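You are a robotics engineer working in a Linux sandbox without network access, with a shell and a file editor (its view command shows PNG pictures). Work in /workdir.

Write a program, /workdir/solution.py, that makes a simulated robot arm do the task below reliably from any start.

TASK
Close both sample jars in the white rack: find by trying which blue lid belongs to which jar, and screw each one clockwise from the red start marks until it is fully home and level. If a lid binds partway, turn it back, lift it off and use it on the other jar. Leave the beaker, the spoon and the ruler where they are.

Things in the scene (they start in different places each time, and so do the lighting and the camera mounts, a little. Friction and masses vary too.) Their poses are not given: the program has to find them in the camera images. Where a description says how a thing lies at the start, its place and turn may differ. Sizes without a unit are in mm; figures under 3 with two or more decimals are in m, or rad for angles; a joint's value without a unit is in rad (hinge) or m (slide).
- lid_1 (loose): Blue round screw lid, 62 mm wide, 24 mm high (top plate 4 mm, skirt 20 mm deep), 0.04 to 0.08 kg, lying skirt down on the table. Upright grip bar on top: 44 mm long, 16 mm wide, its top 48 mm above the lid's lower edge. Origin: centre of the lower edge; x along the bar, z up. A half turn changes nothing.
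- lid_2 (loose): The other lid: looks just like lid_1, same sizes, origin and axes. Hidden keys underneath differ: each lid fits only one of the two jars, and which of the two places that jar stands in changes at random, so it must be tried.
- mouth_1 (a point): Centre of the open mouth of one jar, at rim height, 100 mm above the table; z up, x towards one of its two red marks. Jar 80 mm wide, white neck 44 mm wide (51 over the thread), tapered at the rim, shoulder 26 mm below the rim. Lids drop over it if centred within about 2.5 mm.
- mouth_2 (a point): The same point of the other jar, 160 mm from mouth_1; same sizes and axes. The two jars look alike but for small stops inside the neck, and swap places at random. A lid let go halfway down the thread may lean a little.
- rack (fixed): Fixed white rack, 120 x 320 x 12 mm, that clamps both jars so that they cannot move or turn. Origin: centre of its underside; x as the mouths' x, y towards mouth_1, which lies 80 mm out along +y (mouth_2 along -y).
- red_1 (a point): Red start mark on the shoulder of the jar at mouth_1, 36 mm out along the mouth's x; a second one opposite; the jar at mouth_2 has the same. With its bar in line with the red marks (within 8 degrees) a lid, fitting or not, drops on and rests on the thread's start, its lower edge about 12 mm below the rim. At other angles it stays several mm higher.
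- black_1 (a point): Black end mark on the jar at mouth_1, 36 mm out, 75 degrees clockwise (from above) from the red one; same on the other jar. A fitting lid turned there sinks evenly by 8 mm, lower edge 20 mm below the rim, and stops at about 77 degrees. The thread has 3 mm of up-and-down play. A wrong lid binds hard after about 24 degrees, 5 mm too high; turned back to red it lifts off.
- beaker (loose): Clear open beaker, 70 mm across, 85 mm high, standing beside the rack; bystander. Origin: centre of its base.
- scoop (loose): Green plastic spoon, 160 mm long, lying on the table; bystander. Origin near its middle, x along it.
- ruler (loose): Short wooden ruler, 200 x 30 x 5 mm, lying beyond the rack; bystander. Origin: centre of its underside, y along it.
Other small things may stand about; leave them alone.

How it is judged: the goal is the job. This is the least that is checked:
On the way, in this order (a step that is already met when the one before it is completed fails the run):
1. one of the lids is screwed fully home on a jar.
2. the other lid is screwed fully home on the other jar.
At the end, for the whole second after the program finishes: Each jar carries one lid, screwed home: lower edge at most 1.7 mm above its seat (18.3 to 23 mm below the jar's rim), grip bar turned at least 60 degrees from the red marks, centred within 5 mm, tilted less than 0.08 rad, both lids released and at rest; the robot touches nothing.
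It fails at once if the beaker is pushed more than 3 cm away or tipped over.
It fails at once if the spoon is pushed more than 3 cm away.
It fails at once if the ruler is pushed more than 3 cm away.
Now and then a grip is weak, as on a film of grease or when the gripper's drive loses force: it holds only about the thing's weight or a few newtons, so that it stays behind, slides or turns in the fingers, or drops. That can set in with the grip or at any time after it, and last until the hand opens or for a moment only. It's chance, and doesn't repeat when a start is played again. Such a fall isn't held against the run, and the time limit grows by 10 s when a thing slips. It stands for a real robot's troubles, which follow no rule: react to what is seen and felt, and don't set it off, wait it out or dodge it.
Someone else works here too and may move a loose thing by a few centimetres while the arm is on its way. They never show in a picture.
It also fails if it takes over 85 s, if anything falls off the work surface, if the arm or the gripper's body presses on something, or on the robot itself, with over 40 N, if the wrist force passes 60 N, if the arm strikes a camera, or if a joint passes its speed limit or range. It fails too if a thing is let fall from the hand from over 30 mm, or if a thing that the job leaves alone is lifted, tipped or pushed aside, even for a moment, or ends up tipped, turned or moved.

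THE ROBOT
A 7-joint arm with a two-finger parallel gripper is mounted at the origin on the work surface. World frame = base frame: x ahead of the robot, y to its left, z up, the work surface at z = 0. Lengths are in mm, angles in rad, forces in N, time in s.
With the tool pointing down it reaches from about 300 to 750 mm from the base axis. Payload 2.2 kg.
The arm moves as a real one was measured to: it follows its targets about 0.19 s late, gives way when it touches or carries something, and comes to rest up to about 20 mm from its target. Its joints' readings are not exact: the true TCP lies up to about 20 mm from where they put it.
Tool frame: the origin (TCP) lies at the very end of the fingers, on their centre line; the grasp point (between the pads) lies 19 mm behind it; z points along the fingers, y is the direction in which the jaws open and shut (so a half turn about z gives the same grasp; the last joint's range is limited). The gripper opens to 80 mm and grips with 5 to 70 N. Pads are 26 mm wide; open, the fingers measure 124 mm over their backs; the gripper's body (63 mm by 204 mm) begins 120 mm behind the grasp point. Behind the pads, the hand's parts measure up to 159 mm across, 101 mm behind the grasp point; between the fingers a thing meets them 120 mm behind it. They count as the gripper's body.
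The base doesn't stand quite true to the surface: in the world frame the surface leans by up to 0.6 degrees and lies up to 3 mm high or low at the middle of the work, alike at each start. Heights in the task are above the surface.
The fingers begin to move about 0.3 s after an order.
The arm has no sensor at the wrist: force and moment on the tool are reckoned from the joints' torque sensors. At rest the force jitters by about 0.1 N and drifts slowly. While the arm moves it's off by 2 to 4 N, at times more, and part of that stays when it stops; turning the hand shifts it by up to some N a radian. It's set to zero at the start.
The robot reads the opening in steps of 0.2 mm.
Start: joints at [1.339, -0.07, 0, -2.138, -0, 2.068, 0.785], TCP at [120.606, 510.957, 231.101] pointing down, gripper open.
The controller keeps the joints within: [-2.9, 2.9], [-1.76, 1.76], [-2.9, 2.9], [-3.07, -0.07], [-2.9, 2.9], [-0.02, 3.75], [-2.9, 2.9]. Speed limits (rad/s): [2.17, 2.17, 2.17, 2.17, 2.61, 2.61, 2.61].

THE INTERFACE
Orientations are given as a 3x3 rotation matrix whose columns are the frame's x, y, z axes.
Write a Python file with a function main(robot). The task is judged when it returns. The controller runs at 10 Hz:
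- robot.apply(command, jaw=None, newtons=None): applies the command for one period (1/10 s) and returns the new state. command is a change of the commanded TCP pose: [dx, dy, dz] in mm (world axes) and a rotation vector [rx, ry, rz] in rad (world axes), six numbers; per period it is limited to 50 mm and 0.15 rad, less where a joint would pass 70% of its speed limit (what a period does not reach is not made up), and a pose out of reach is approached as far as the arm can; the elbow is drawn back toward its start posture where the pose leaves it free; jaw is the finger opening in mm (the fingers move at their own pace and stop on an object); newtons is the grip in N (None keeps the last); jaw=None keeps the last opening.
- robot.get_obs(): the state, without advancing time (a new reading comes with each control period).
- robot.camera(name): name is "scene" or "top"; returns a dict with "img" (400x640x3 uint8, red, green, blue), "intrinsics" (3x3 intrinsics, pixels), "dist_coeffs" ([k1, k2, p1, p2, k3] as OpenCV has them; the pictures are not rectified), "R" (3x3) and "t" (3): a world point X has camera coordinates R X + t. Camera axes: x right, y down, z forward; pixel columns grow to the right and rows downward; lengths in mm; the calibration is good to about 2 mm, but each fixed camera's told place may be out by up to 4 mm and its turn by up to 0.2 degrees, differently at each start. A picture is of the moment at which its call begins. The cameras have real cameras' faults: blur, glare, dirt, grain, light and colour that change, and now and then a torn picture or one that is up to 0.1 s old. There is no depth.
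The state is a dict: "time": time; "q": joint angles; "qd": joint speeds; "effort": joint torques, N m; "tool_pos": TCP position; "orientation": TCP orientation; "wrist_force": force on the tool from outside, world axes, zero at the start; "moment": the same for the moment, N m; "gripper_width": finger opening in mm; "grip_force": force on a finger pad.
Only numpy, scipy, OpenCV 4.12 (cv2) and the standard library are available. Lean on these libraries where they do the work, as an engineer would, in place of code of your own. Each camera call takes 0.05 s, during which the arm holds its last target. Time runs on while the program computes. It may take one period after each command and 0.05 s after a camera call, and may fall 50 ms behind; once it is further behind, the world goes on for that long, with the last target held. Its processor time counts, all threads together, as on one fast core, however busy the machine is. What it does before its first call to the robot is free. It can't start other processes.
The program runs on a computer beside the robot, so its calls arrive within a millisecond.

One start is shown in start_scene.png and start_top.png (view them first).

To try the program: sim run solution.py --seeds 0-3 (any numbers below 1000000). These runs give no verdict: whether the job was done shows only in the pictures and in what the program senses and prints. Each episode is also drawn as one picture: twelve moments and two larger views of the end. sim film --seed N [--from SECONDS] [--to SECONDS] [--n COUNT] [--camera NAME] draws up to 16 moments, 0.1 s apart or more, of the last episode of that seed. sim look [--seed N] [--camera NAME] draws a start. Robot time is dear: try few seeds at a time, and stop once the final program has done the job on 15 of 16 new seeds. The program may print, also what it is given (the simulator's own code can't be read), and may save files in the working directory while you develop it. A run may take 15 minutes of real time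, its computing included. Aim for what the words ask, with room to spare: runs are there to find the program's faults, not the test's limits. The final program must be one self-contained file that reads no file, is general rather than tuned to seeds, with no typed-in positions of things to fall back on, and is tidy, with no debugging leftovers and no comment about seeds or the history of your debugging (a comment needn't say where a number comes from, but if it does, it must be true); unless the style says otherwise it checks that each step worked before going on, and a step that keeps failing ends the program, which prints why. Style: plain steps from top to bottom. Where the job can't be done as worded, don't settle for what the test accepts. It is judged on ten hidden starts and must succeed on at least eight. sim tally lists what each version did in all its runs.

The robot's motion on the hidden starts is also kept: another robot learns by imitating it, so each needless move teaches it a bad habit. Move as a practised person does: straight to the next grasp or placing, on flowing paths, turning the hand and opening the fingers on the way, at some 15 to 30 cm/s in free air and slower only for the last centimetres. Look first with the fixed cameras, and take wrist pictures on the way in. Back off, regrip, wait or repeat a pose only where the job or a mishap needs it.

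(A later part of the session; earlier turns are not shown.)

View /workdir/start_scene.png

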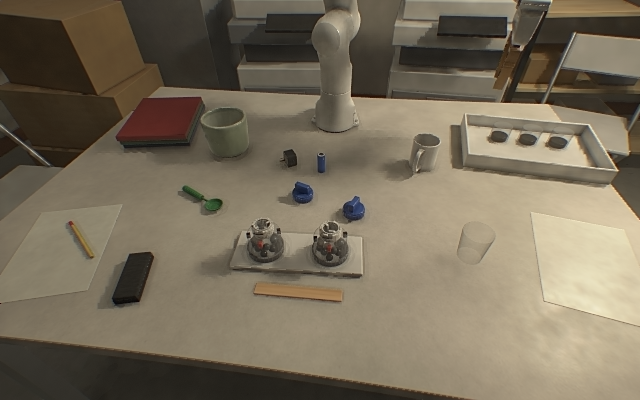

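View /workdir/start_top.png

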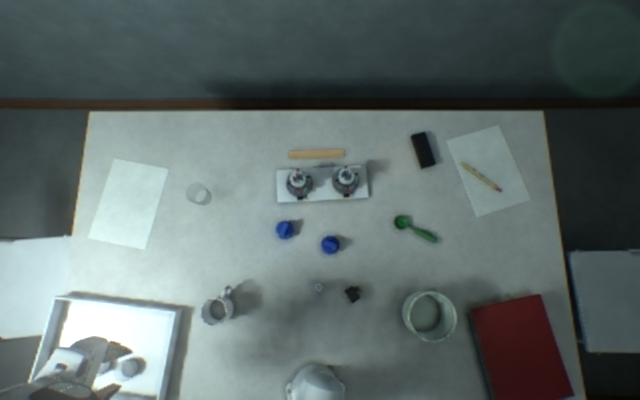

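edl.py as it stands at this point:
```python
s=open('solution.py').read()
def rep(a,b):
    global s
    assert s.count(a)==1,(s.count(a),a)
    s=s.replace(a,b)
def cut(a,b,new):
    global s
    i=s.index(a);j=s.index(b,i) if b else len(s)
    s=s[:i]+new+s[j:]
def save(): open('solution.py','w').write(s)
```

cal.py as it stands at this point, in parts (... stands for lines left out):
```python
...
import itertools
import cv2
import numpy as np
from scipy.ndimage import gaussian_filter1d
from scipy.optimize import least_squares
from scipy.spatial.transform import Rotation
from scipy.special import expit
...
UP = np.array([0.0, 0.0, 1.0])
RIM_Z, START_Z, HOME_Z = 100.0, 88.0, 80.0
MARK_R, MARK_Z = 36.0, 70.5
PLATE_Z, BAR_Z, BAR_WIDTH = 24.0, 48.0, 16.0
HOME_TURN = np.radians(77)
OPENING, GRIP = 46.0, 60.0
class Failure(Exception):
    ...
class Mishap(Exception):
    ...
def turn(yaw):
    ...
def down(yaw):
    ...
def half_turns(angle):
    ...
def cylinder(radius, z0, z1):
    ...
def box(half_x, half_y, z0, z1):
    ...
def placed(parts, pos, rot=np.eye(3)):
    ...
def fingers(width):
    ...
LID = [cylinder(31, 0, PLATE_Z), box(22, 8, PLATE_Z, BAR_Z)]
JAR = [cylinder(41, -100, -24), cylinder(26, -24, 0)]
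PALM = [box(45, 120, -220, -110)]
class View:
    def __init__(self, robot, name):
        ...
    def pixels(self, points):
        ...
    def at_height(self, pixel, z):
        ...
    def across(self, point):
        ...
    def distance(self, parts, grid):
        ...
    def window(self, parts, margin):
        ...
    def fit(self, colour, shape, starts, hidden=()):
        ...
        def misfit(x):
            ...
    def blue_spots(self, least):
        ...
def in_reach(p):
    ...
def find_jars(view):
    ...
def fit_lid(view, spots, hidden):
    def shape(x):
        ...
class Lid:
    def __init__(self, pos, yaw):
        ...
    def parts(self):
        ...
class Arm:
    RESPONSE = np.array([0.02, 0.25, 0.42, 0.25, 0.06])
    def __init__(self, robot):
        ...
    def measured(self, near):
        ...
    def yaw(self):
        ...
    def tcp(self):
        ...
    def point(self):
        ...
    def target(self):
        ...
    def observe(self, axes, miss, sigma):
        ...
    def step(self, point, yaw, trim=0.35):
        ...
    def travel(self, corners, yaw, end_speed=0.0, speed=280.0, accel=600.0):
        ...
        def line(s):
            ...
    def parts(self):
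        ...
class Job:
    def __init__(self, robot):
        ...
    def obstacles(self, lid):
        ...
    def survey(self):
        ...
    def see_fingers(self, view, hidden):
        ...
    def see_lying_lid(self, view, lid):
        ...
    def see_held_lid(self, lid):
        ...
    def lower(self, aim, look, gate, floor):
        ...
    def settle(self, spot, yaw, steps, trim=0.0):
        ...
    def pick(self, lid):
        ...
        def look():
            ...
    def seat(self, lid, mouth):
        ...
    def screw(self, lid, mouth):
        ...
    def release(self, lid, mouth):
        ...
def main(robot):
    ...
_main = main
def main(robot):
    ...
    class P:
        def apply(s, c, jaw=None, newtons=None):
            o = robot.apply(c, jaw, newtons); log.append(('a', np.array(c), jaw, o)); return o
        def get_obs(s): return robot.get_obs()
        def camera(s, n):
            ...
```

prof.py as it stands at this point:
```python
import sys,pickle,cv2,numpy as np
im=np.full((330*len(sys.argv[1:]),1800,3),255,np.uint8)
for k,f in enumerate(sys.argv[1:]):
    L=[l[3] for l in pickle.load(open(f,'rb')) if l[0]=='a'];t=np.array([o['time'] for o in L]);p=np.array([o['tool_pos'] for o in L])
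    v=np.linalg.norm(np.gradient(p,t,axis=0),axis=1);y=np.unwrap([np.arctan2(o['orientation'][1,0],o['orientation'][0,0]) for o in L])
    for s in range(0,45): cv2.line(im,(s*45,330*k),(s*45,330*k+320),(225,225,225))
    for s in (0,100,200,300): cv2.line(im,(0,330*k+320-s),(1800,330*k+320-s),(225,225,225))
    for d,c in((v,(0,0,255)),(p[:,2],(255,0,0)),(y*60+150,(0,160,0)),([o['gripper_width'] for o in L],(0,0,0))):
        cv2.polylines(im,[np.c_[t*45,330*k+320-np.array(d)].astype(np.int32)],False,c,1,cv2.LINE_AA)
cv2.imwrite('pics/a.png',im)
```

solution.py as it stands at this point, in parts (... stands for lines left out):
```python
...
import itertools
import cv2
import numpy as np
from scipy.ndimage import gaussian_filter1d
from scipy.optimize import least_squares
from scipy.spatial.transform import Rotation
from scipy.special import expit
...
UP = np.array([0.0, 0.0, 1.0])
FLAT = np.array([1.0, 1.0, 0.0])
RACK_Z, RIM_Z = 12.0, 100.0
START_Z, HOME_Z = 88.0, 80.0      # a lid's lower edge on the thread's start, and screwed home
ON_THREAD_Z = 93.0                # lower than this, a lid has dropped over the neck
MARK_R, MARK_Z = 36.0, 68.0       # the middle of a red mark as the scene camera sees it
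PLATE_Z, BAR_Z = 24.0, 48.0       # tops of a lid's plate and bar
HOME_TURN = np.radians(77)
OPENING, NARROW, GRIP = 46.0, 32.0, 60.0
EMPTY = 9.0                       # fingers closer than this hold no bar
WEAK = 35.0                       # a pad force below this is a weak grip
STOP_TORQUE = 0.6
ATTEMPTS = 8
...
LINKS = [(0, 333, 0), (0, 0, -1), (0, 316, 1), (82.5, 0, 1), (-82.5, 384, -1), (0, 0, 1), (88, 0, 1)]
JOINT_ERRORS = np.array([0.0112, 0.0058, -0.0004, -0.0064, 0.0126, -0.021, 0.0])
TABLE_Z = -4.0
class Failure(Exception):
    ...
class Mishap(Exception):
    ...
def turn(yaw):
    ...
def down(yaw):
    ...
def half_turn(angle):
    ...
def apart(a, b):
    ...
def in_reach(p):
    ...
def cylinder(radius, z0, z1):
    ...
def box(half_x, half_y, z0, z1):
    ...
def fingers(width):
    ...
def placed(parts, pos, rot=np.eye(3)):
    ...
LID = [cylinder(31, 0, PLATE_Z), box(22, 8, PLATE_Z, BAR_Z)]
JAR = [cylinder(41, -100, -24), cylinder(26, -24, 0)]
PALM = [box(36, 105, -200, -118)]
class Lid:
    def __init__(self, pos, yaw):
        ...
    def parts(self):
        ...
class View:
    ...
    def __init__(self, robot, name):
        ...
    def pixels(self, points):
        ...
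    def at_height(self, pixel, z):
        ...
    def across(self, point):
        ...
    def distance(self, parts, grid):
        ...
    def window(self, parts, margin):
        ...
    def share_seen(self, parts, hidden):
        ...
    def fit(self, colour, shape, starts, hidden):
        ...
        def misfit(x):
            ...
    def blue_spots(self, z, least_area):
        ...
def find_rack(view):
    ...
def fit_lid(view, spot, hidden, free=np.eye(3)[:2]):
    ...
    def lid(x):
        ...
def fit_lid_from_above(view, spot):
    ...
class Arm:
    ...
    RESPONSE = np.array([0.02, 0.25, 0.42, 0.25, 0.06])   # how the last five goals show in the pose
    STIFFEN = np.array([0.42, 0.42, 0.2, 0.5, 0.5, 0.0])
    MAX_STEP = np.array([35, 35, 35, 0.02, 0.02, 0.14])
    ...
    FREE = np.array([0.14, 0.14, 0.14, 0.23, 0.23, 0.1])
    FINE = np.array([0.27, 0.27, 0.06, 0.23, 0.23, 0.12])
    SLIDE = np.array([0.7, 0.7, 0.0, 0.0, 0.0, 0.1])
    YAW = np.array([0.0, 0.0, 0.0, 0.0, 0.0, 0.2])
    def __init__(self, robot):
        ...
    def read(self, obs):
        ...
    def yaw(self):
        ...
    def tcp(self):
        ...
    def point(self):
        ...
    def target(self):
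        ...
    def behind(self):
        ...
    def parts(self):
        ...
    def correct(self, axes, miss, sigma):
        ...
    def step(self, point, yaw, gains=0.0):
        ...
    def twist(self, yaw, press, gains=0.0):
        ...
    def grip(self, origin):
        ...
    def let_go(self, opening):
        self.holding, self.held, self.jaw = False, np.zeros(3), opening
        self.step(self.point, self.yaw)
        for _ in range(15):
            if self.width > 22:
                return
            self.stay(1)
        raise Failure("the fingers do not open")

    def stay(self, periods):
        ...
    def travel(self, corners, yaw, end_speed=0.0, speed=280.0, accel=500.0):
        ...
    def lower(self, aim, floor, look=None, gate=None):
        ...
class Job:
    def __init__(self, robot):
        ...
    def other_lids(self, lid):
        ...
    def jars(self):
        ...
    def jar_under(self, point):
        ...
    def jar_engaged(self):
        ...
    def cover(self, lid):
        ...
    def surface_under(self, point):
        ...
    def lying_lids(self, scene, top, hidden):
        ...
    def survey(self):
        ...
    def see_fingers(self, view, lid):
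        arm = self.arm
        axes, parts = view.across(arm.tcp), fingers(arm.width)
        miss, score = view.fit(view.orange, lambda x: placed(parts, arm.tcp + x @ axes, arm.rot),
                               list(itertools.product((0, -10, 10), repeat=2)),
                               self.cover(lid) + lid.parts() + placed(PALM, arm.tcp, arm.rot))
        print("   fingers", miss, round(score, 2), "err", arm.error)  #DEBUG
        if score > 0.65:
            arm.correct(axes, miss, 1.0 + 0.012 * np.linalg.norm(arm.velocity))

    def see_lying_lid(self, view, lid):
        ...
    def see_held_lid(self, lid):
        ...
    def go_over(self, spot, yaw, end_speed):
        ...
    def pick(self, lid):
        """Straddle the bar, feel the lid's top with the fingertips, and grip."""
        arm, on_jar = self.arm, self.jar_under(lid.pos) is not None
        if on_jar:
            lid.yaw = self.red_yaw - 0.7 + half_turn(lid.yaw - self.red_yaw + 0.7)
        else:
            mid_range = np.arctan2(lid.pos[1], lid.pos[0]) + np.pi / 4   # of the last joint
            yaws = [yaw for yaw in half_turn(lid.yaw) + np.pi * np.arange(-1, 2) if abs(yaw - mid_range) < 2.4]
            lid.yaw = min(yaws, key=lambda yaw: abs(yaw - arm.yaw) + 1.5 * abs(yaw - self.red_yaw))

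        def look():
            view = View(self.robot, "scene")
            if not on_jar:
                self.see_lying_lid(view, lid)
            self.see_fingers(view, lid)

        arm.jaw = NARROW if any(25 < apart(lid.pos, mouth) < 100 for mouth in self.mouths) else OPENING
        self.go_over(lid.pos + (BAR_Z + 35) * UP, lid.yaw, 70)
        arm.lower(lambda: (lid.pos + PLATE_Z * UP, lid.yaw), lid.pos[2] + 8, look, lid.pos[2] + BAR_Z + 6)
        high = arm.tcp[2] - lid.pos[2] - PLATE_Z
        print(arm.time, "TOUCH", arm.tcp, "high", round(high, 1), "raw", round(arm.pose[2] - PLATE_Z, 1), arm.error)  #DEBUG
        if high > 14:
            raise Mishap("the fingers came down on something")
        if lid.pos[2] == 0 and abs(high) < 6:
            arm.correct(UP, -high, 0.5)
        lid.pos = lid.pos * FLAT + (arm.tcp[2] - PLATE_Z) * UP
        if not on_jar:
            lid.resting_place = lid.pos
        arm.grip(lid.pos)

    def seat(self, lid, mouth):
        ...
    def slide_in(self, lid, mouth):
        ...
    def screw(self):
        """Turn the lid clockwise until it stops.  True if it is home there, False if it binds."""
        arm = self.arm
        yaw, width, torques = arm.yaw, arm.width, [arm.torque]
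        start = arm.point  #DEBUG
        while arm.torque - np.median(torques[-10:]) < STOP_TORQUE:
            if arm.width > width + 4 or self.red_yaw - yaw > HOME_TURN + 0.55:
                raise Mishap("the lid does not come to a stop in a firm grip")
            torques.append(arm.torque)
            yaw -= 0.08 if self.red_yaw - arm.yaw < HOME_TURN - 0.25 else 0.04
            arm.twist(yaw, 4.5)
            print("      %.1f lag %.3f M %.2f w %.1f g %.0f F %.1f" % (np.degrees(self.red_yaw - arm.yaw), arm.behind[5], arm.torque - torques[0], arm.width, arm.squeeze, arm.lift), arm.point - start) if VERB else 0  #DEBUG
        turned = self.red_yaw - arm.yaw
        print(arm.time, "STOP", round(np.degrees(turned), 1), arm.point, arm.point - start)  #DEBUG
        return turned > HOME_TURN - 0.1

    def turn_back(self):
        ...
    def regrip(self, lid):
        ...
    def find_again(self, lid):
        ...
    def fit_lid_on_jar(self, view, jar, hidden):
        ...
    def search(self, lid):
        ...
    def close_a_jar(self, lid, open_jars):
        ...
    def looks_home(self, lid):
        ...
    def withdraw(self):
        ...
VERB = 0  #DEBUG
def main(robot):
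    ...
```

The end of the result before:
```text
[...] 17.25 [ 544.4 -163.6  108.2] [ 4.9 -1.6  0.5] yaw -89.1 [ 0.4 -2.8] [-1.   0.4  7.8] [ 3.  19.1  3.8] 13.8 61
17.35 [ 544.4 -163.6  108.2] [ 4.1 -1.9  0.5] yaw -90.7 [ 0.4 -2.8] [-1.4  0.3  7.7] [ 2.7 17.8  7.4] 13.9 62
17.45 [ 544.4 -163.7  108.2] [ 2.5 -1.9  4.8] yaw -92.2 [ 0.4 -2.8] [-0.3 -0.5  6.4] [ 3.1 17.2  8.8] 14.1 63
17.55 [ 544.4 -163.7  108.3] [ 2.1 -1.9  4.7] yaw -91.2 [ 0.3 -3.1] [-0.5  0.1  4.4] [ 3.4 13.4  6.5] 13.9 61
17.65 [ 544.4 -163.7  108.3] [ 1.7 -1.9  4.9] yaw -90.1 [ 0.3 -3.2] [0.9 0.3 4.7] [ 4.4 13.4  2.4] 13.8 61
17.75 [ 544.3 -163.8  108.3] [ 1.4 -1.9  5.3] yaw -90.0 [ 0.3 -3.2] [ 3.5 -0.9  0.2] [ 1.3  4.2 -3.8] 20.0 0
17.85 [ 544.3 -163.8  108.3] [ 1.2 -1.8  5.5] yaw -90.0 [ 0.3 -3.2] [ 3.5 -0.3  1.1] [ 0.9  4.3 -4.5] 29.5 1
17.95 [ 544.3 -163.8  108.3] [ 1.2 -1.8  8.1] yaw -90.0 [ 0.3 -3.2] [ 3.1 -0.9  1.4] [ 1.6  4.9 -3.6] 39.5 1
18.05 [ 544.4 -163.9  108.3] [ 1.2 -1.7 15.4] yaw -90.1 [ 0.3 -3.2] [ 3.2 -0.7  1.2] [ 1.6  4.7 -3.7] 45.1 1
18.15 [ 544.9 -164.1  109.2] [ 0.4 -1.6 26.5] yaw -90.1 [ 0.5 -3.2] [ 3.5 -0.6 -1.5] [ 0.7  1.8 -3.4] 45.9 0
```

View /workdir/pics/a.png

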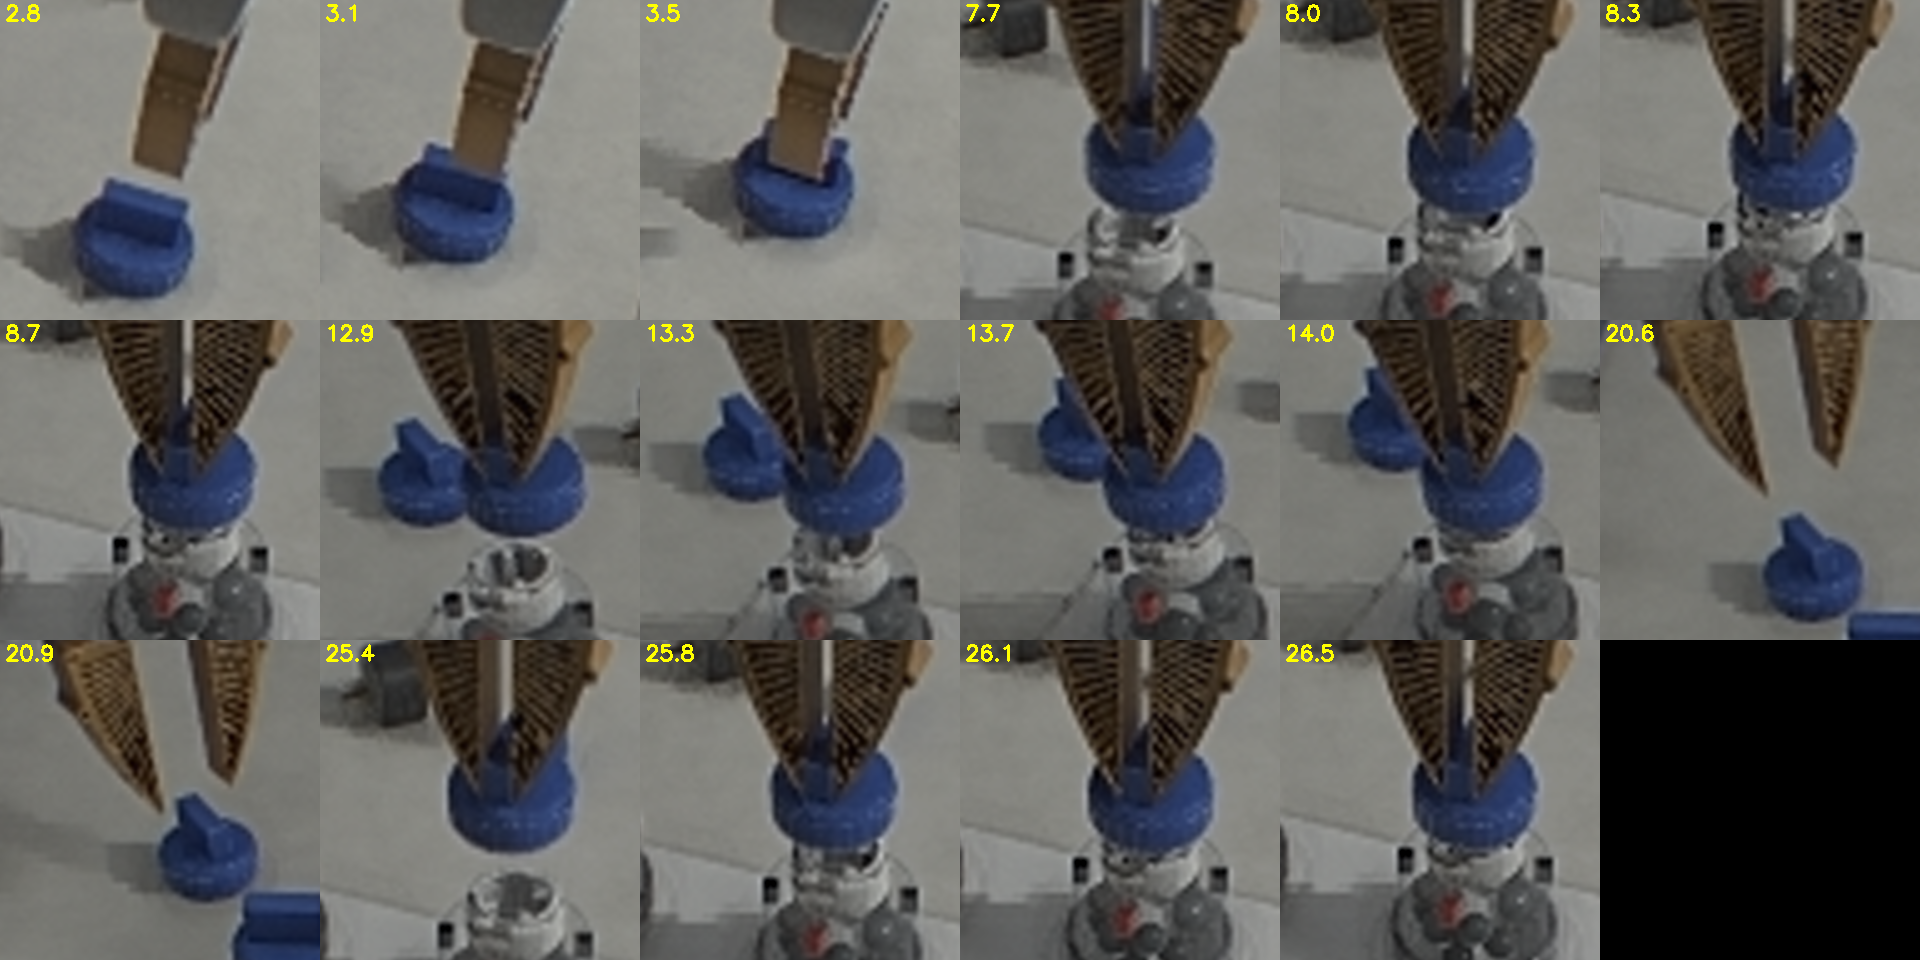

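```bash
cd /workdir; cat > t8.py <<'E'
from solution import *
import pickle,glob
np.set_printoptions(suppress=True,linewidth=200,precision=1)
class Rb:
    def __init__(s,c=None,o=None): s.c=c;s.o=o
    def camera(s,n): return s.c
    def get_obs(s): return s.o
A=[];Y=[];fs=sorted(glob.glob('data/r_2191*')+glob.glob('data/r_2192*')+glob.glob('data/r_2193*'))
for i,f in enumerate(fs):
    log=pickle.load(open(f,'rb'));arm=Arm(Rb(o=log[0][3]));print(f)
    for k,n,c,o in log:
        if k=='a': arm.read(o);continue
        if n!='scene' or o['time']<1 or o['time']>log[-1][3]['time']-.3: continue
        v=View(Rb(c),0);ax=v.across(arm.tcp);P=fingers(arm.width)
        m,s=v.fit(v.orange,lambda x:placed(P,arm.tcp+x@ax,arm.rot),list(itertools.product((0,-10,10),repeat=2)),placed(PALM,arm.tcp,arm.rot))
        vel=ax@arm.velocity
        r=arm.tcp-v.eye;rel=np.degrees(half_turn(arm.yaw-np.arctan2(r[1],r[0])))
        if arm.width>20: print('   %.1f'%o['time'],arm.tcp,'rel %.0f'%rel,'v',vel,'m',m,'%.2f'%s)
        elif abs(vel[1])<25: print('   held            ',m,'%.2f'%s)
E
python3 t8.py
```

```text
data/r_219195_10392.pkl
   3.0 [450.5 230.7  93.8] rel -45 v [   1.5 -136.7] m [-0.1  0.6] 0.89
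   3.4 [453.5 232.2  68.8] rel -46 v [ -0.6 -35.9] m [-0.2  1.2] 0.88
   held             [-3.5  2. ] 0.66
   held             [-3.5  2.1] 0.72
   held             [-3.7  2. ] 0.71
   held             [-2.2  3.4] 0.73
   held             [-2.4  3.3] 0.74
   held             [-2.2  3. ] 0.74
   held             [-2.2  2.9] 0.76
   held             [-2.5  2.9] 0.75
   19.8 [ 480.  -224.3   97.1] rel 61 v [  23.5 -157.6] m [1.9 1. ] 0.93
   20.1 [ 482.4 -228.8   70.5] rel 61 v [-32.1 -13.1] m [2.1 1. ] 0.90
   20.4 [ 483.  -233.1   61.6] rel 60 v [  2.6 -40.6] m [1.8 1.6] 0.90
   held             [-3.6  1.9] 0.74
   held             [-4.3  1.9] 0.69
   held             [-3.8  2.2] 0.67
data/r_219195_7410.pkl
   2.5 [421.3 284.8  93.2] rel -10 v [   3.7 -136.7] m [-4.1  0.4] 0.82
   2.9 [425.2 288.9  69.2] rel -11 v [ 17.6 -36.6] m [-3.9 -0.3] 0.79
   held             [-2.8  0.3] 0.72
   held             [-2.5  0.2] 0.73
   14.0 [530.4 -11.1  97.5] rel -23 v [  4.6 -93.9] m [-1.7 -0.6] 0.89
   14.3 [533.4 -12.9  72.8] rel -21 v [-10.1 -35.1] m [-1.3 -0.7] 0.86
   14.7 [536.7 -14.1  61.3] rel -21 v [  1.1 -36.7] m [-1.2 -0.3] 0.82
   held             [-1.   1.4] 0.77
   held             [-1.  1.] 0.76
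   held             [-0.9  1.5] 0.77
data/r_219198_7125.pkl
   3.7 [ 391.  -199.4   92.1] rel -48 v [ -34.5 -125.1] m [2.2 4. ] 0.92
   4.0 [ 396.4 -200.9   67.6] rel -48 v [ -9.4 -47.1] m [2.3 4.3] 0.91
   held             [0.6 5.9] 0.84
   held             [1.  6.1] 0.83
   held             [0.6 5.5] 0.82
   held             [-1.7  2.9] 0.80
   held             [-1.8  3.6] 0.80
   20.1 [389.8 254.   96.5] rel -2 v [  -8.8 -139. ] m [-3.7  3.5] 0.91
   20.4 [391.4 258.8  69.3] rel -0 v [ 28.5 -28.1] m [-3.7  3.3] 0.90
   20.8 [393.9 264.   62.2] rel 1 v [  5.1 -24.1] m [-3.6  3.5] 0.90
   held             [1.  5.4] 0.83
   held             [1.5 5.8] 0.83
data/r_219202_11257.pkl
   2.1 [342.5 306.   97. ] rel 64 v [  -6.4 -144.2] m [-3.6 -1.6] 0.93
   2.5 [343.5 311.   69.1] rel 64 v [ 21.6 -37.8] m [-3.6 -0.8] 0.91
   held             [-2.6 -0.6] 0.86
   held             [-3.1 -0.7] 0.84
   held             [-3.  -0.6] 0.86
   held             [-2.7 -1. ] 0.87
   held             [-3.  -0.5] 0.86
   held             [-3.  -0.7] 0.87
   held             [-3.3 -0.9] 0.85
   23.9 [ 490.3 -123.8   96.1] rel 71 v [  11.5 -100.6] m [-1.9 -0.9] 0.95
   24.3 [ 494.2 -128.3   73.3] rel 70 v [-18.2 -35.6] m [-2.3 -0.3] 0.94
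   24.6 [ 497.8 -129.5   61.1] rel 70 v [ -1.6 -39.5] m [-2.7 -0.3] 0.92
   held             [-3.3 -0.6] 0.84
   held             [-3.4 -0.3] 0.83
   held             [-3.3 -0.7] 0.81
data/r_219298_10932.pkl
   2.1 [337.6 299.5  97.8] rel 69 v [  -9.  -146.1] m [-2.  -5.6] 0.91
   2.5 [339.6 309.4  71.1] rel 70 v [ 60.5 -27. ] m [-2.5 -4.9] 0.91
   2.8 [345.  316.1  63.1] rel 70 v [  8.  -24.1] m [-2.  -5.1] 0.89
   held             [-2.6 -4.4] 0.72
   held             [-3.  -3.7] 0.71
   14.2 [ 573.4 -212.8   90.7] rel -24 v [   7.5 -170.3] m [-0.  -1.8] 0.92
   14.6 [ 578.  -216.1   70.4] rel -23 v [-30.1  -1.8] m [-0.3 -1.9] 0.89
   14.9 [ 577.5 -221.1   56.4] rel -24 v [  7.2 -52.9] m [-0.2 -1.4] 0.88
   held             [-2.8 -2.5] 0.79
data/r_219302_10890.pkl
   2.6 [429.7 187.4  94.6] rel -75 v [  -5.1 -139.4] m [-4.3  0.1] 0.95
   3.0 [434.2 190.2  68.2] rel -75 v [ 16.  -42.3] m [-4.3  3. ] 0.93
   held             [-2.  2.] 0.79
   16.1 [442.7 -13.8  98.1] rel -41 v [   8.7 -100.1] m [-2.6  1.5] 0.89
   16.4 [446.6 -14.6  73. ] rel -39 v [ -8.  -44.6] m [-2.9  1.1] 0.86
   16.8 [451.5 -15.   61.1] rel -39 v [  1.7 -38.5] m [-2.6  1.5] 0.85
   held             [-0.9  3.2] 0.83
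   held             [0.  4.8] 0.85
   held             [-0.3  4.5] 0.83
data/r_219302_9517.pkl
   3.9 [ 484.9 -222.4   89.8] rel -5 v [  -6.2 -149.5] m [ 2.6 -1.3] 0.92
   4.2 [ 487.8 -225.5   64.9] rel -6 v [-31.  -21.2] m [ 2.4 -1.3] 0.91
   held             [1.8 0.4] 0.88
   held             [1.8 0.2] 0.87
   15.7 [426.1 242.1  95. ] rel 87 v [ -10.9 -157.7] m [-0.8 -0. ] 0.98
   16.1 [423.2 242.6  67. ] rel 88 v [ -3.9 -10.1] m [-0.9  4.2] 0.97
   16.4 [416.1 239.6  57.5] rel 89 v [-16.3 -14.5] m [-0.8  4.8] 0.97
   held             [0.9 0.4] 0.86
   held             [0.4 0. ] 0.85
   held             [0.6 0.3] 0.85
data/r_219304_9749.pkl
   2.8 [538.  264.7  89.8] rel 86 v [  18.4 -124.8] m [ 0.2 -2.8] 0.98
   3.1 [541.1 268.8  68.3] rel 86 v [ -1.6 -33.6] m [-0.  2.] 0.98
   3.5 [546.2 261.   54.6] rel 85 v [-14.6 -35.3] m [0.2 0.8] 0.94
   held             [ 0.6 -0.4] 0.76
   held             [-0.  -1.6] 0.75
   held             [-0.1 -1.4] 0.76
   held             [1.8 0.2] 0.81
   held             [2.5 1.6] 0.82
   held             [2.4 1.9] 0.82
   20.6 [ 376.8 -259.4   98. ] rel 26 v [ -17.9 -103.3] m [ 3.1 -3. ] 0.91
   20.9 [ 377.9 -262.7   70.9] rel 26 v [ -5.1 -45.1] m [ 2.8 -3.4] 0.90
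   held             [-0.2 -0.7] 0.77
   held             [-0.2 -1.1] 0.75
```

```bash
cd /workdir; cat > ed.py <<'E'
from edl import *
rep("self.cover(lid) + lid.parts() + placed(PALM","self.cover(lid) + placed(PALM")
rep("""        axes, parts = view.across(arm.tcp), fingers(arm.width)
""","""        if view.share_seen(lid.parts(), arm.parts()) < 0.98:   # against blue, the tips look short
            return
        axes, parts = view.across(arm.tcp), fingers(arm.width)
""")
rep("(BAR_Z + 35) * UP, lid.yaw, 70","(BAR_Z + 48) * UP, lid.yaw, 80")
rep("2.2, 7.0)","2.4, 8.0)")
rep("""        self.holding, self.held, self.jaw = False, np.zeros(3), opening
""","""        self.holding, self.held, self.jaw = False, np.zeros(3), opening
        self.cov = self.cov + np.diag([9.0, 9.0, 0.0])
""")
rep("""        return turned > HOME_TURN - 0.1
""","""        if np.radians(50) < turned < np.radians(71):
            raise Mishap("the lid stopped short of the black marks")
        return turned > np.radians(50)
""")
save()
E
python3 ed.py
python3 - <<'E'
s=open('wrap.txt').read()
s=s.replace("    class P:","    import random\n    st=dict(n=0,k=None)\n    class P:").replace("            o = robot.apply(c","""            p=robot.get_obs()
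            if st['k'] is None: st['k']=int(abs(log[0][2]['t'][0]*100))%6+1
            if p['gripper_width']<18 and (p['tool_pos'][2]>75 or st['n']): st['n']+=1
            elif st['n']: st['n']+=1
            if st['k']<=st['n']<st['k']+3: jaw=22; print('INJECT',p['tool_pos'])
            o = robot.apply(c""")
open('wrapdrop.txt','w').write(s)
E
cat solution.py wrapdrop.txt > drop.py; sim run drop.py --seeds 12-15 | grep -v -e "held" -e fingers.*err -e "lid \["
```

```text
seed 12: ran (45.05 s)
  peaks (forces smoothed over 0.04 s; joint_speed as a share of its limit): {'wrist_N': 16.64, 'joint_speed': 0.52}
  printed:
       lying [466.8 116.    0. ] 1.9 0.91 [477.1 114.7   0. ] 1.78 0.93
       lying [ 410.9 -244.9    0. ] 2.98 0.92 [ 419.9 -244.5    0. ] -0.14 0.95
    jars [array([632.6, 183.1, 100. ]), array([607. ,  25.1, 100. ])] -0.16113591470364355 [(array([477.1, 114.7,   0. ]), 1.78), (array([ 419.9, -244.5,    0. ]), -0.14)] [9.  0.4 0. ]
    4.75 TOUCH [476.5 115.6  22.6] high -1.4 raw -0.8 [ 3.  -0.3 -0.6]
    5.55 grip 13.770000000000001 60 [ 2.3  3.1 24.8]
    INJECT [516.1  94.5 130.7]
    INJECT [520.   91.  142.2]
    INJECT [525.1  87.1 153.5]
    Mishap: the lid slipped out of the fingers.
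       at 7.55 [567.5  48.9 151.5] 6.273 0.0
       again [580.3  51.1  12. ] 0.0 0.0
       lying [436.2 129.    0. ] 2.02 0.95 [448.5 128.5   0. ] 1.93 0.87
       lying [ 410.9 -245.1    0. ] 3.0 0.91 [ 423.2 -245.6    0. ] 0.0 0.0
       lid moved [-13.2  -1.2   0. ] 0.5085866890074104 0.88
    16.95 TOUCH [435.7 126.3   7.6] high -16.4 raw -17.1 [ 6.3 -0.3  0.7]
    18.55 grip 39.168 1 [ 4.3 -2.3 25.5]
    Mishap: the fingers closed on something other than the bar.
       at 18.55 [439.7 125.    9.1] 39.168 1.2599301993031986
       again [453.  115.1   0. ] 2.26 0.86
       lid moved [ 6.2 -1.   0. ] -0.33714539712373615 0.8
    Mishap: nothing was felt where it should have been.
       at 22.75 [455.2 114.1   6.9] 46.053000000000004 1.124904265702753
       again [456.1 114.3   0. ] 2.26 0.86
       lid moved [ 5.5 -1.   0. ] -0.25850079308026874 0.8
    Mishap: nothing was felt where it should have been.
       at 26.95 [457.7 114.1   6.4] 46.053000000000004 1.2008890180365484
       again [458.7 113.4   0. ] 2.27 0.86
    Mishap: nothing was felt where it should have been.
       at 31.15 [460.  113.3   6.4] 46.053000000000004 1.0619322361151262
       again [461.6 112.4   0. ] 2.25 0.86
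       lid moved [ 7.5 -0.8  0. ] -0.36552603894178315 0.81
    Mishap: nothing was felt where it should have been.
       at 35.35 [463.4 112.1   6.6] 46.053000000000004 1.1759300265703132
       again [464.5 111.8   0. ] 2.3 0.85
       lid moved [ 6.5 -0.7  0. ] -0.38152254438739774 0.79
    Mishap: nothing was felt where it should have been.
       at 39.55 [466.6 111.2   6.5] 46.053000000000004 1.2207747346399467
       again [467.7 110.9   0. ] 2.27 0.86
       lid moved [ 5.  -0.8  0. ] -0.2918317370160226 0.8
    Mishap: nothing was felt where it should have been.
       at 43.75 [470.2 109.5   6.7] 46.053000000000004 1.2737102094251895
    Stopped: a lid is not home after 8 attempts (nothing was felt where it should have been).
    data/r_219458_13942.pkl
seed 13: ran (43.65 s, 0.05 s of it while the program computed)
  peaks (forces smoothed over 0.04 s; joint_speed as a share of its limit): {'wrist_N': 9.03, 'joint_speed': 0.62}; upsets: ['lid_1 was moved 32 mm at 1.8 s']
  printed:
       lying [487.9 184.9   0. ] 1.45 0.93 [487.2 183.2   0. ] 1.42 0.94
       lying [ 434.2 -187.3    0. ] 2.98 0.91 [ 436.1 -186.6    0. ] -0.13 0.95
    jars [array([606.9,  95.2, 100. ]), array([588.2, -63.7, 100. ])] -0.1172485938565064 [(array([487.2, 183.2,   0. ]), 1.42), (array([ 436.1, -186.6,    0. ]), -0.13)] [1.8 0.7 0. ]
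       lid moved [-17.3 -27.3   0. ] 0.06837758545961292 0.93
    5.25 TOUCH [467.9 156.2  24. ] high 0.0 raw 0.1 [ 0.3 -1.2 -0.1]
    6.05 grip 13.617 60 [ 0.4  2.5 24.3]
    INJECT [510.4 147.6 120.2]
    INJECT [513.7 144.4 134.7]
    INJECT [518.3 141.2 148.4]
    Mishap: the lid slipped out of the fingers.
       at 7.85 [572.8 104.3 151.1] 6.273 0.0
       again [586.2 107.8  12. ] 0.0 0.0
       lying [ 434.4 -187.4    0. ] 3.04 0.9 [ 436.2 -186.7    0. ] 0.0 0.0
       lying [381.6 170.8   0. ] 0.96 0.91 [379.1 169.5   0. ] 0.73 0.94
    14.75 TOUCH [379.9 170.3  23.4] high -0.6 raw -0.5 [ 0.7 -1.2 -0.1]
    15.55 grip 13.770000000000001 60 [ 3.   1.3 24.3]
    19.25 SEAT [ -0.8   0.1 -11.8] [ 0.7 -0.3  0.2]
    20.15 STOP 31.5 [606.   96.7  85.9] [-0.2  1.3 -2.3]
    24.6 SEAT [ -0.1   0.  -12.5] [ 1.5 -1.1  0.2]
    26.7 STOP 79.6 [589.8 -62.2  80.3] [ 1.6  1.5 -7.2]
    31.05 TOUCH [ 436.8 -186.8   23.3] high -0.7 raw -0.9 [-1.4  0.6  0.2]
    31.85 grip 13.617 60 [ 4.1 -0.8 24.7]
    Mishap: the grip went weak.
       at 31.95 [ 435.7 -186.5   -0.3] 15.453 6.396152973175049
    33.65 grip 12.699 60 [11.5 -0.5 24.9]
    38.45 SEAT [ -0.4  -0.  -12.1] [ 2.2 -0.6  0.6]
    40.65 STOP 81.4 [610.5  99.5  80.9] [ 4.   4.3 -7. ]
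    FINAL z 78.8 yaw 73 s 0.93 [ 0.9 -0.3  0. ]
    FINAL z 78.1 yaw 77 s 0.94 [ 1.5 -0.6  0. ]
    Both jars are closed.
    data/r_219460_8246.pkl
seed 14: ran (40.41 s, 0.06 s of it while the program computed)
  peaks (forces smoothed over 0.04 s; joint_speed as a share of its limit): {'wrist_N': 8.66, 'joint_speed': 0.63}
  printed:
       lying [ 507.9 -144.6    0. ] 0.33 0.92 [ 513.2 -146.2    0. ] 0.37 0.93
       lying [373.5 210.3   0. ] 1.17 0.93 [377.7 208.6   0. ] 1.09 0.95
    jars [array([658.5, 172. , 100. ]), array([688.3,  14.8, 100. ])] 0.18766527035764557 [(array([377.7, 208.6,   0. ]), 1.09), (array([ 513.2, -146.2,    0. ]), 0.37)] [ 4.2 -1.8  0. ]
    4.25 TOUCH [378.2 209.7  23.4] high -0.6 raw -0.3 [ 1.  -1.  -0.2]
    5.05 grip 13.770000000000001 60 [ 1.7  1.4 24.3]
    INJECT [436.3 209.6  96.2]
    INJECT [449.9 207.5 122.9]
    INJECT [463.8 204.5 148.3]
    Mishap: the lid slipped out of the fingers.
       at 6.65 [594.4 177.7 149.4] 6.273 0.0
       again [533.5 222.4  12. ] 0.7 0.0
       lying [518.  227.3   0. ] 0.53 0.94 [521.  225.3   0. ] 0.7 0.93
       lying [ 507.8 -144.7    0. ] 0.34 0.93 [ 510.8 -146.8    0. ] 0.0 0.0
    13.35 TOUCH [521.1 225.6  24.6] high 0.6 raw 0.3 [ 0.2 -1.   0.3]
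    14.15 grip 13.770000000000001 60 [-0.1  2.6 24.4]
    17.75 SEAT [ -0.8   1.7 -11.6] [-1.7  1.7 -0. ]
    18.65 STOP 31.6 [658.3 174.7  86.6] [ 0.5  1.  -1.8]
    23.2 SEAT [ -1.5  -0.  -12.1] [-1.7  1.1  0. ]
    25.3 STOP 79.3 [685.9  15.   81. ] [-1.   0.2 -6.9]
    29.75 TOUCH [ 513.2 -147.8   23.2] high -0.8 raw -0.8 [ 1.6  2.1 -0. ]
    30.55 grip 13.770000000000001 60 [ 1.6 -0.5 24.2]
    35.25 SEAT [ -0.8  -0.5 -11.2] [-0.3  1.5  0.5]
    37.35 STOP 79.4 [657.8 172.   81.8] [ 0.2  0.5 -7. ]
    FINAL z 78.0 yaw 80 s 0.94 [1.3 0.3 0. ]
    FINAL z 78.9 yaw 82 s 0.93 [ 0.4 -0.4  0. ]
    Both jars are closed.
    data/r_219451_9774.pkl
seed 15: ran (69.3 s)
  peaks (forces smoothed over 0.04 s; joint_speed as a share of its limit): {'wrist_N': 11.54, 'joint_speed': 0.55}
  printed:
       lying [452.8  55.8   0. ] 2.19 0.93 [460.3  53.7   0. ] 2.24 0.93
       lying [419.1 -47.7   0. ] 2.35 0.93 [426.2 -49.3   0. ] 2.36 0.93
    jars [array([657.2, 102.8, 100. ]), array([622.1, -53.4, 100. ])] -0.22085144336684384 [(array([460.3,  53.7,   0. ]), 2.24), (array([426.2, -49.3,   0. ]), 2.36)] [ 7.  -1.7  0. ]
    4.95 TOUCH [458.6  54.4  23.3] high -0.7 raw -0.5 [ 1.3 -0.2 -0.2]
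    5.75 grip 13.770000000000001 61 [ 2.   1.5 24.2]
    INJECT [502.3  34.9 104.6]
    INJECT [511.1  28.7 133.8]
    INJECT [521.6  20.5 159.9]
    Mishap: the lid slipped out of the fingers.
       at 7.35 [613.6 -50.1 137.8] 6.273 0.0
       again [622.1 -53.4  88. ] 0.0 0.0
       lying [419.1 -47.7   0. ] 2.36 0.93 [426.1 -49.3   0. ] 0.0 0.0
       lying [388.1  81.    0. ] 2.17 0.91 [375.6  80.5   0. ] 1.56 0.95
    Mishap: nothing was felt where it should have been.
       at 16.35 [378.3  79.9   7.8] 46.053000000000004 3.3924459989157185
       again [375.8  74.5   0. ] 1.6 0.97
    Mishap: nothing was felt where it should have been.
       at 20.55 [377.4  75.2   7.7] 46.053000000000004 0.96185717258777
       again [372.6  73.5   0. ] 1.61 0.97
    24.15 TOUCH [375.2  74.   23.9] high -0.1 raw -0.5 [ 5.3 -1.6  0.4]
    24.95 grip 17.442 62 [ 7.7  1.  26.9]
    29.1 SEAT [ 1.1 -0.3  1.1] [ -1.1 -13.3   0.5]
          slide [ 1.6 -0.6  0.7] 5.2
          slide [ 1.7 -0.6  0.7] 5.1
          slide [ 1.7 -0.6  0.7] 5.3
          slide [ 1.7 -0.6  0.7] 5.3
          slide [ 1.7 -0.6  0.7] 5.2
          slide [ 1.7 -0.5  0.7] 5.4
          slide [ 1.7 -0.5  0.7] 5.3
          slide [ 1.7 -0.5  0.7] 5.4
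          slide [ 1.7 -0.4  0.7] 5.9
          slide [ 1.6 -0.4  0.6] 5.7
          slide [ 1.5 -0.4  0.7] 5.7
          slide [ 1.3 -0.4  0.7] 6.0
          slide [ 1.1 -0.4  0.7] 5.3
          slide [ 1.  -0.3  0.8] 5.1
          slide [ 0.7 -0.   0.7] 5.2
          slide [0.6 0.2 0.7] 5.6
          slide [0.5 0.4 0.7] 5.3
          slide [0.5 0.4 0.7] 5.6
          slide [0.5 0.5 0.7] 5.6
          slide [0.4 0.6 0.7] 5.6
          slide [0.2 1.  0.7] 5.6
          slide [-0.4  1.6  0.6] 5.5
          slide [-1.   2.1  0.6] 5.5
          slide [-1.4  2.2  0.6] 5.8
          slide [-1.6  2.2  0.6] 5.0
          slide [-1.6  2.2  0.6] 5.2
          slide [-1.6  2.1  0.6] 6.0
          slide [-1.6  1.8  0.6] 6.0
          slide [-1.6  1.2  0.6] 6.3
          slide [-1.5 -0.1  0.8] 6.6
          slide [-1.1 -1.1  1.1] 4.3
          slide [-0.8 -1.3  1.4] 3.1
          slide [-0.4 -1.4  1.4] 3.0
          slide [ 0.3 -1.4  1.3] 3.2
          slide [ 0.9 -1.3  1.2] 3.9
    33.05 SEAT2 [1.2 1.  0.4] [ -1.2 -13.7   0.5]
    Mishap: the lid does not sit down on the thread's start.
       at 33.05 [623.3 -52.3 100.4] 16.064999999999998 62.597115098706126
    35.05 grip 16.677 67 [24.  -0.2 29.3]
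    37.8 SEAT [ 3.7 -0.  -2.9] [  3.3 -16.9   0.5]
          slide [ 3.3 -0.2 -3.1] 5.6
          slide [ 3.3 -0.2 -3.1] 5.3
          slide [ 3.3 -0.2 -3.1] 5.3
          slide [ 3.3 -0.2 -3.1] 5.8
          slide [ 3.2 -0.2 -3.2] 5.9
          slide [ 3.1 -0.2 -3.2] 5.6
          slide [ 3.  -0.2 -3.2] 5.5
          slide [ 2.8 -0.1 -3.3] 5.4
          slide [ 2.6 -0.1 -3.3] 5.7
          slide [ 2.3 -0.1 -3.1] 4.4
          slide [ 2.  -0.1 -3. ] 3.9
          slide [ 1.8 -0.  -3. ] 3.8
          slide [ 1.7  0.  -2.9] 4.4
          slide [ 1.6  0.1 -2.8] 4.5
          slide [ 1.5  0.1 -2.8] 4.1
          slide [ 1.5  0.1 -2.8] 4.5
          slide [ 1.5  0.1 -2.8] 4.6
          slide [ 1.5  0.2 -2.8] 4.3
          slide [ 1.4  0.3 -2.8] 4.2
          slide [ 1.3  0.5 -2.7] 4.4
          slide [ 1.1  0.8 -2.6] 5.0
          slide [ 0.8  1.2 -2.4] 4.5
          slide [ 0.5  1.5 -2.3] 4.6
          slide [ 0.2  1.5 -2.2] 4.0
          slide [ 0.1  1.5 -2.2] 3.5
          slide [ 0.   1.4 -2.2] 3.7
          slide [ 0.   1.4 -2.2] 3.6
          slide [-0.   1.1 -2.2] 4.0
          slide [-0.   0.9 -2.2] 4.1
          slide [-0.   0.8 -2.2] 4.5
          slide [-0.   0.8 -2.1] 4.2
          slide [ 0.1  0.8 -2. ] 3.5
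          slide [ 0.2  0.7 -2. ] 3.4
          slide [ 0.2  0.8 -1.9] 3.4
          slide [ 0.2  0.7 -1.9] 3.6
    41.75 SEAT2 [ 3.   0.8 -3.8] [  2.9 -17.1   0.5]
    Mishap: the lid does not sit down on the thread's start.
       at 41.75 [625.2 -52.5  96.2] 16.218 69.0017970429142
    44.35 grip 22.338 59 [29.7 -5.2 27.9]
    Mishap: the lid does not come to a stop in a firm grip.
       at 47.55 [634.  -98.9  76.6] 22.491 60.36682712531154
    52.25 grip 21.726000000000003 61 [ -4.5 -23.5  26.1]
    56.15 SEAT [ 3.4 -2.6 -0.1] [  5.5 -16.4   0.5]
          slide [ 3.  -2.8 -0.2] 6.3
          slide [ 2.9 -2.7 -0.3] 6.9
          slide [ 2.9 -2.6 -0.4] 7.3
          slide [ 2.9 -2.4 -0.4] 6.9
          slide [ 2.8 -2.3 -0.4] 6.6
          slide [ 2.6 -2.2 -0.4] 6.6
          slide [ 2.4 -1.9 -0.5] 6.0
          slide [ 2.1 -1.3 -0.4] 5.3
          slide [ 1.4 -0.3 -0. ] 5.7
          slide [0.7 0.9 0.4] 5.4
          slide [0.2 1.6 0.7] 5.8
          slide [0.1 1.6 0.7] 6.1
          slide [0.2 1.5 0.8] 6.1
          slide [0.2 1.4 0.8] 6.4
          slide [0.2 1.3 0.8] 6.7
          slide [0.2 1.3 0.8] 6.8
          slide [0.2 1.2 0.8] 6.7
          slide [0.2 1.2 0.8] 6.9
          slide [0.2 1.2 0.8] 6.9
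          slide [0.2 1.1 0.8] 6.7
          slide [0.2 1.1 0.8] 6.5
          slide [0.2 1.1 0.8] 6.3
          slide [0.2 1.  0.9] 6.3
          slide [0.2 0.6 0.9] 6.0
          slide [0.2 0.3 0.9] 5.9
          slide [ 0.2 -0.2  0.9] 5.1
          slide [ 0.3 -0.8  0.9] 4.0
          slide [ 0.4 -1.5  1. ] 3.9
          slide [ 0.4 -1.8  1. ] 4.0
          slide [ 0.4 -1.7  0.9] 4.0
          slide [ 0.4 -1.5  0.9] 3.8
          slide [ 0.4 -1.3  0.9] 3.9
          slide [ 0.4 -1.1  0.9] 3.8
          slide [ 0.5 -0.5  0.9] 4.2
          slide [0.5 0.6 0.9] 4.9
    60.0 SEAT2 [1.2 0.3 0.6] [  5.1 -16.7   0.5]
    Mishap: the lid does not sit down on the thread's start.
       at 60.0 [623.4 -53.  100.6] 21.42 62.192610076605206
    61.7 grip 21.726000000000003 58 [23.8 -9.7 25.5]
    63.95 SEAT [ 2.  -0.1  2.2] [  9.4 -16.3   0.5]
          slide [-0.4 -1.1 -1.1] 6.5
          slide [-0.3 -1.  -1.1] 6.2
          slide [-0.3 -1.  -1.1] 6.3
          slide [-0.4 -1.  -1.1] 6.4
          slide [-0.4 -1.  -1.1] 6.3
          slide [-0.3 -0.9 -1.1] 6.1
          slide [-0.3 -0.9 -1.1] 6.2
          slide [-0.3 -0.9 -1.1] 6.1
          slide [-0.3 -0.8 -1.1] 5.9
          slide [-0.3 -0.8 -1.1] 6.3
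          slide [-0.3 -0.7 -1.1] 6.2
          slide [-0.3 -0.7 -1.1] 6.1
          slide [-0.3 -0.7 -1.1] 6.1
          slide [-0.3 -0.7 -1.1] 5.5
          slide [-0.2 -0.7 -1. ] 5.3
          slide [-0.2 -0.7 -1. ] 5.0
          slide [-0.2 -0.6 -1. ] 5.2
          slide [-0.1 -0.5 -1. ] 5.1
          slide [-0.  -0.4 -1. ] 5.2
          slide [ 0.  -0.3 -1. ] 5.3
          slide [ 0.  -0.2 -1. ] 5.3
          slide [ 0.  -0.1 -1. ] 5.4
          slide [ 0.  -0.1 -1. ] 5.5
          slide [ 0.  -0.1 -1. ] 5.5
          slide [ 0.  -0.2 -1. ] 5.4
          slide [ 0.  -0.3 -1. ] 5.2
          slide [ 0.  -0.4 -1. ] 5.3
          slide [ 0.  -0.5 -1. ] 5.3
          slide [ 0.  -0.6 -1. ] 5.3
          slide [ 0.1 -0.6 -0.9] 4.8
          slide [ 0.3 -0.7 -0.9] 5.0
          slide [ 0.7 -0.7 -1. ] 5.5
          slide [ 0.9 -0.5 -1. ] 5.7
          slide [ 0.8 -0.2 -1. ] 5.4
          slide [ 0.8 -0.  -1.1] 4.9
    68.0 SEAT2 [ 0.2 -1.2 -1.8] [  7.1 -17.2   0.5]
    Mishap: the lid does not sit down on the thread's start.
       at 68.0 [622.3 -54.5  98.2] 21.726000000000003 58.96950638538385
    Stopped: a lid is not home after 8 attempts (the lid does not sit down on the thread's start).
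    data/r_219516_7411.pkl
seed 12 drawn, picture: /workdir/pics/film_41_12.png
seed 13 drawn, picture: /workdir/pics/film_41_13.png
seed 14 drawn, picture: /workdir/pics/film_41_14.png
seed 15 drawn, picture: /workdir/pics/film_41_15.png
4 run
```

```bash
cd /workdir; cat > show2.py <<'E'
import sys,pickle,cv2,numpy as np
def proj(c,X):
    return cv2.projectPoints(np.array(X,float).reshape(-1,3),cv2.Rodrigues(np.array(c['R']))[0],np.array(c['t']),c['intrinsics'],c['dist_coeffs'])[0].reshape(-1,2)
rows=[]
for a in sys.argv[1:]:
  f,t0,x,y=a.split(',');log=pickle.load(open(f,'rb'));out=[]
  for k,n,c,o in log:
    if k=='c' and o['time']>float(t0):
        X,Y=(proj(c,[float(x),float(y),30])[0]-[26,26]).astype(int)
        im=cv2.warpAffine(c['img'][...,::-1],np.array([[6,0,-6.*X],[0,6,-6.*Y]]),(312,312),flags=cv2.INTER_CUBIC)
        cv2.putText(im,'%.1f'%o['time'],(5,20),0,.7,(0,255,255),2);out.append(im)
  out=(out+[out[0]*0]*12)[:12];rows+=[np.hstack(out[:6]),np.hstack(out[6:])]
cv2.imwrite('pics/a.png',np.vstack(rows))
E
python3 show2.py data/r_219458_13942.pkl,7.6,445,125 data/r_219516_7411.pkl,7.4,380,80
```

View /workdir/pics/a.png

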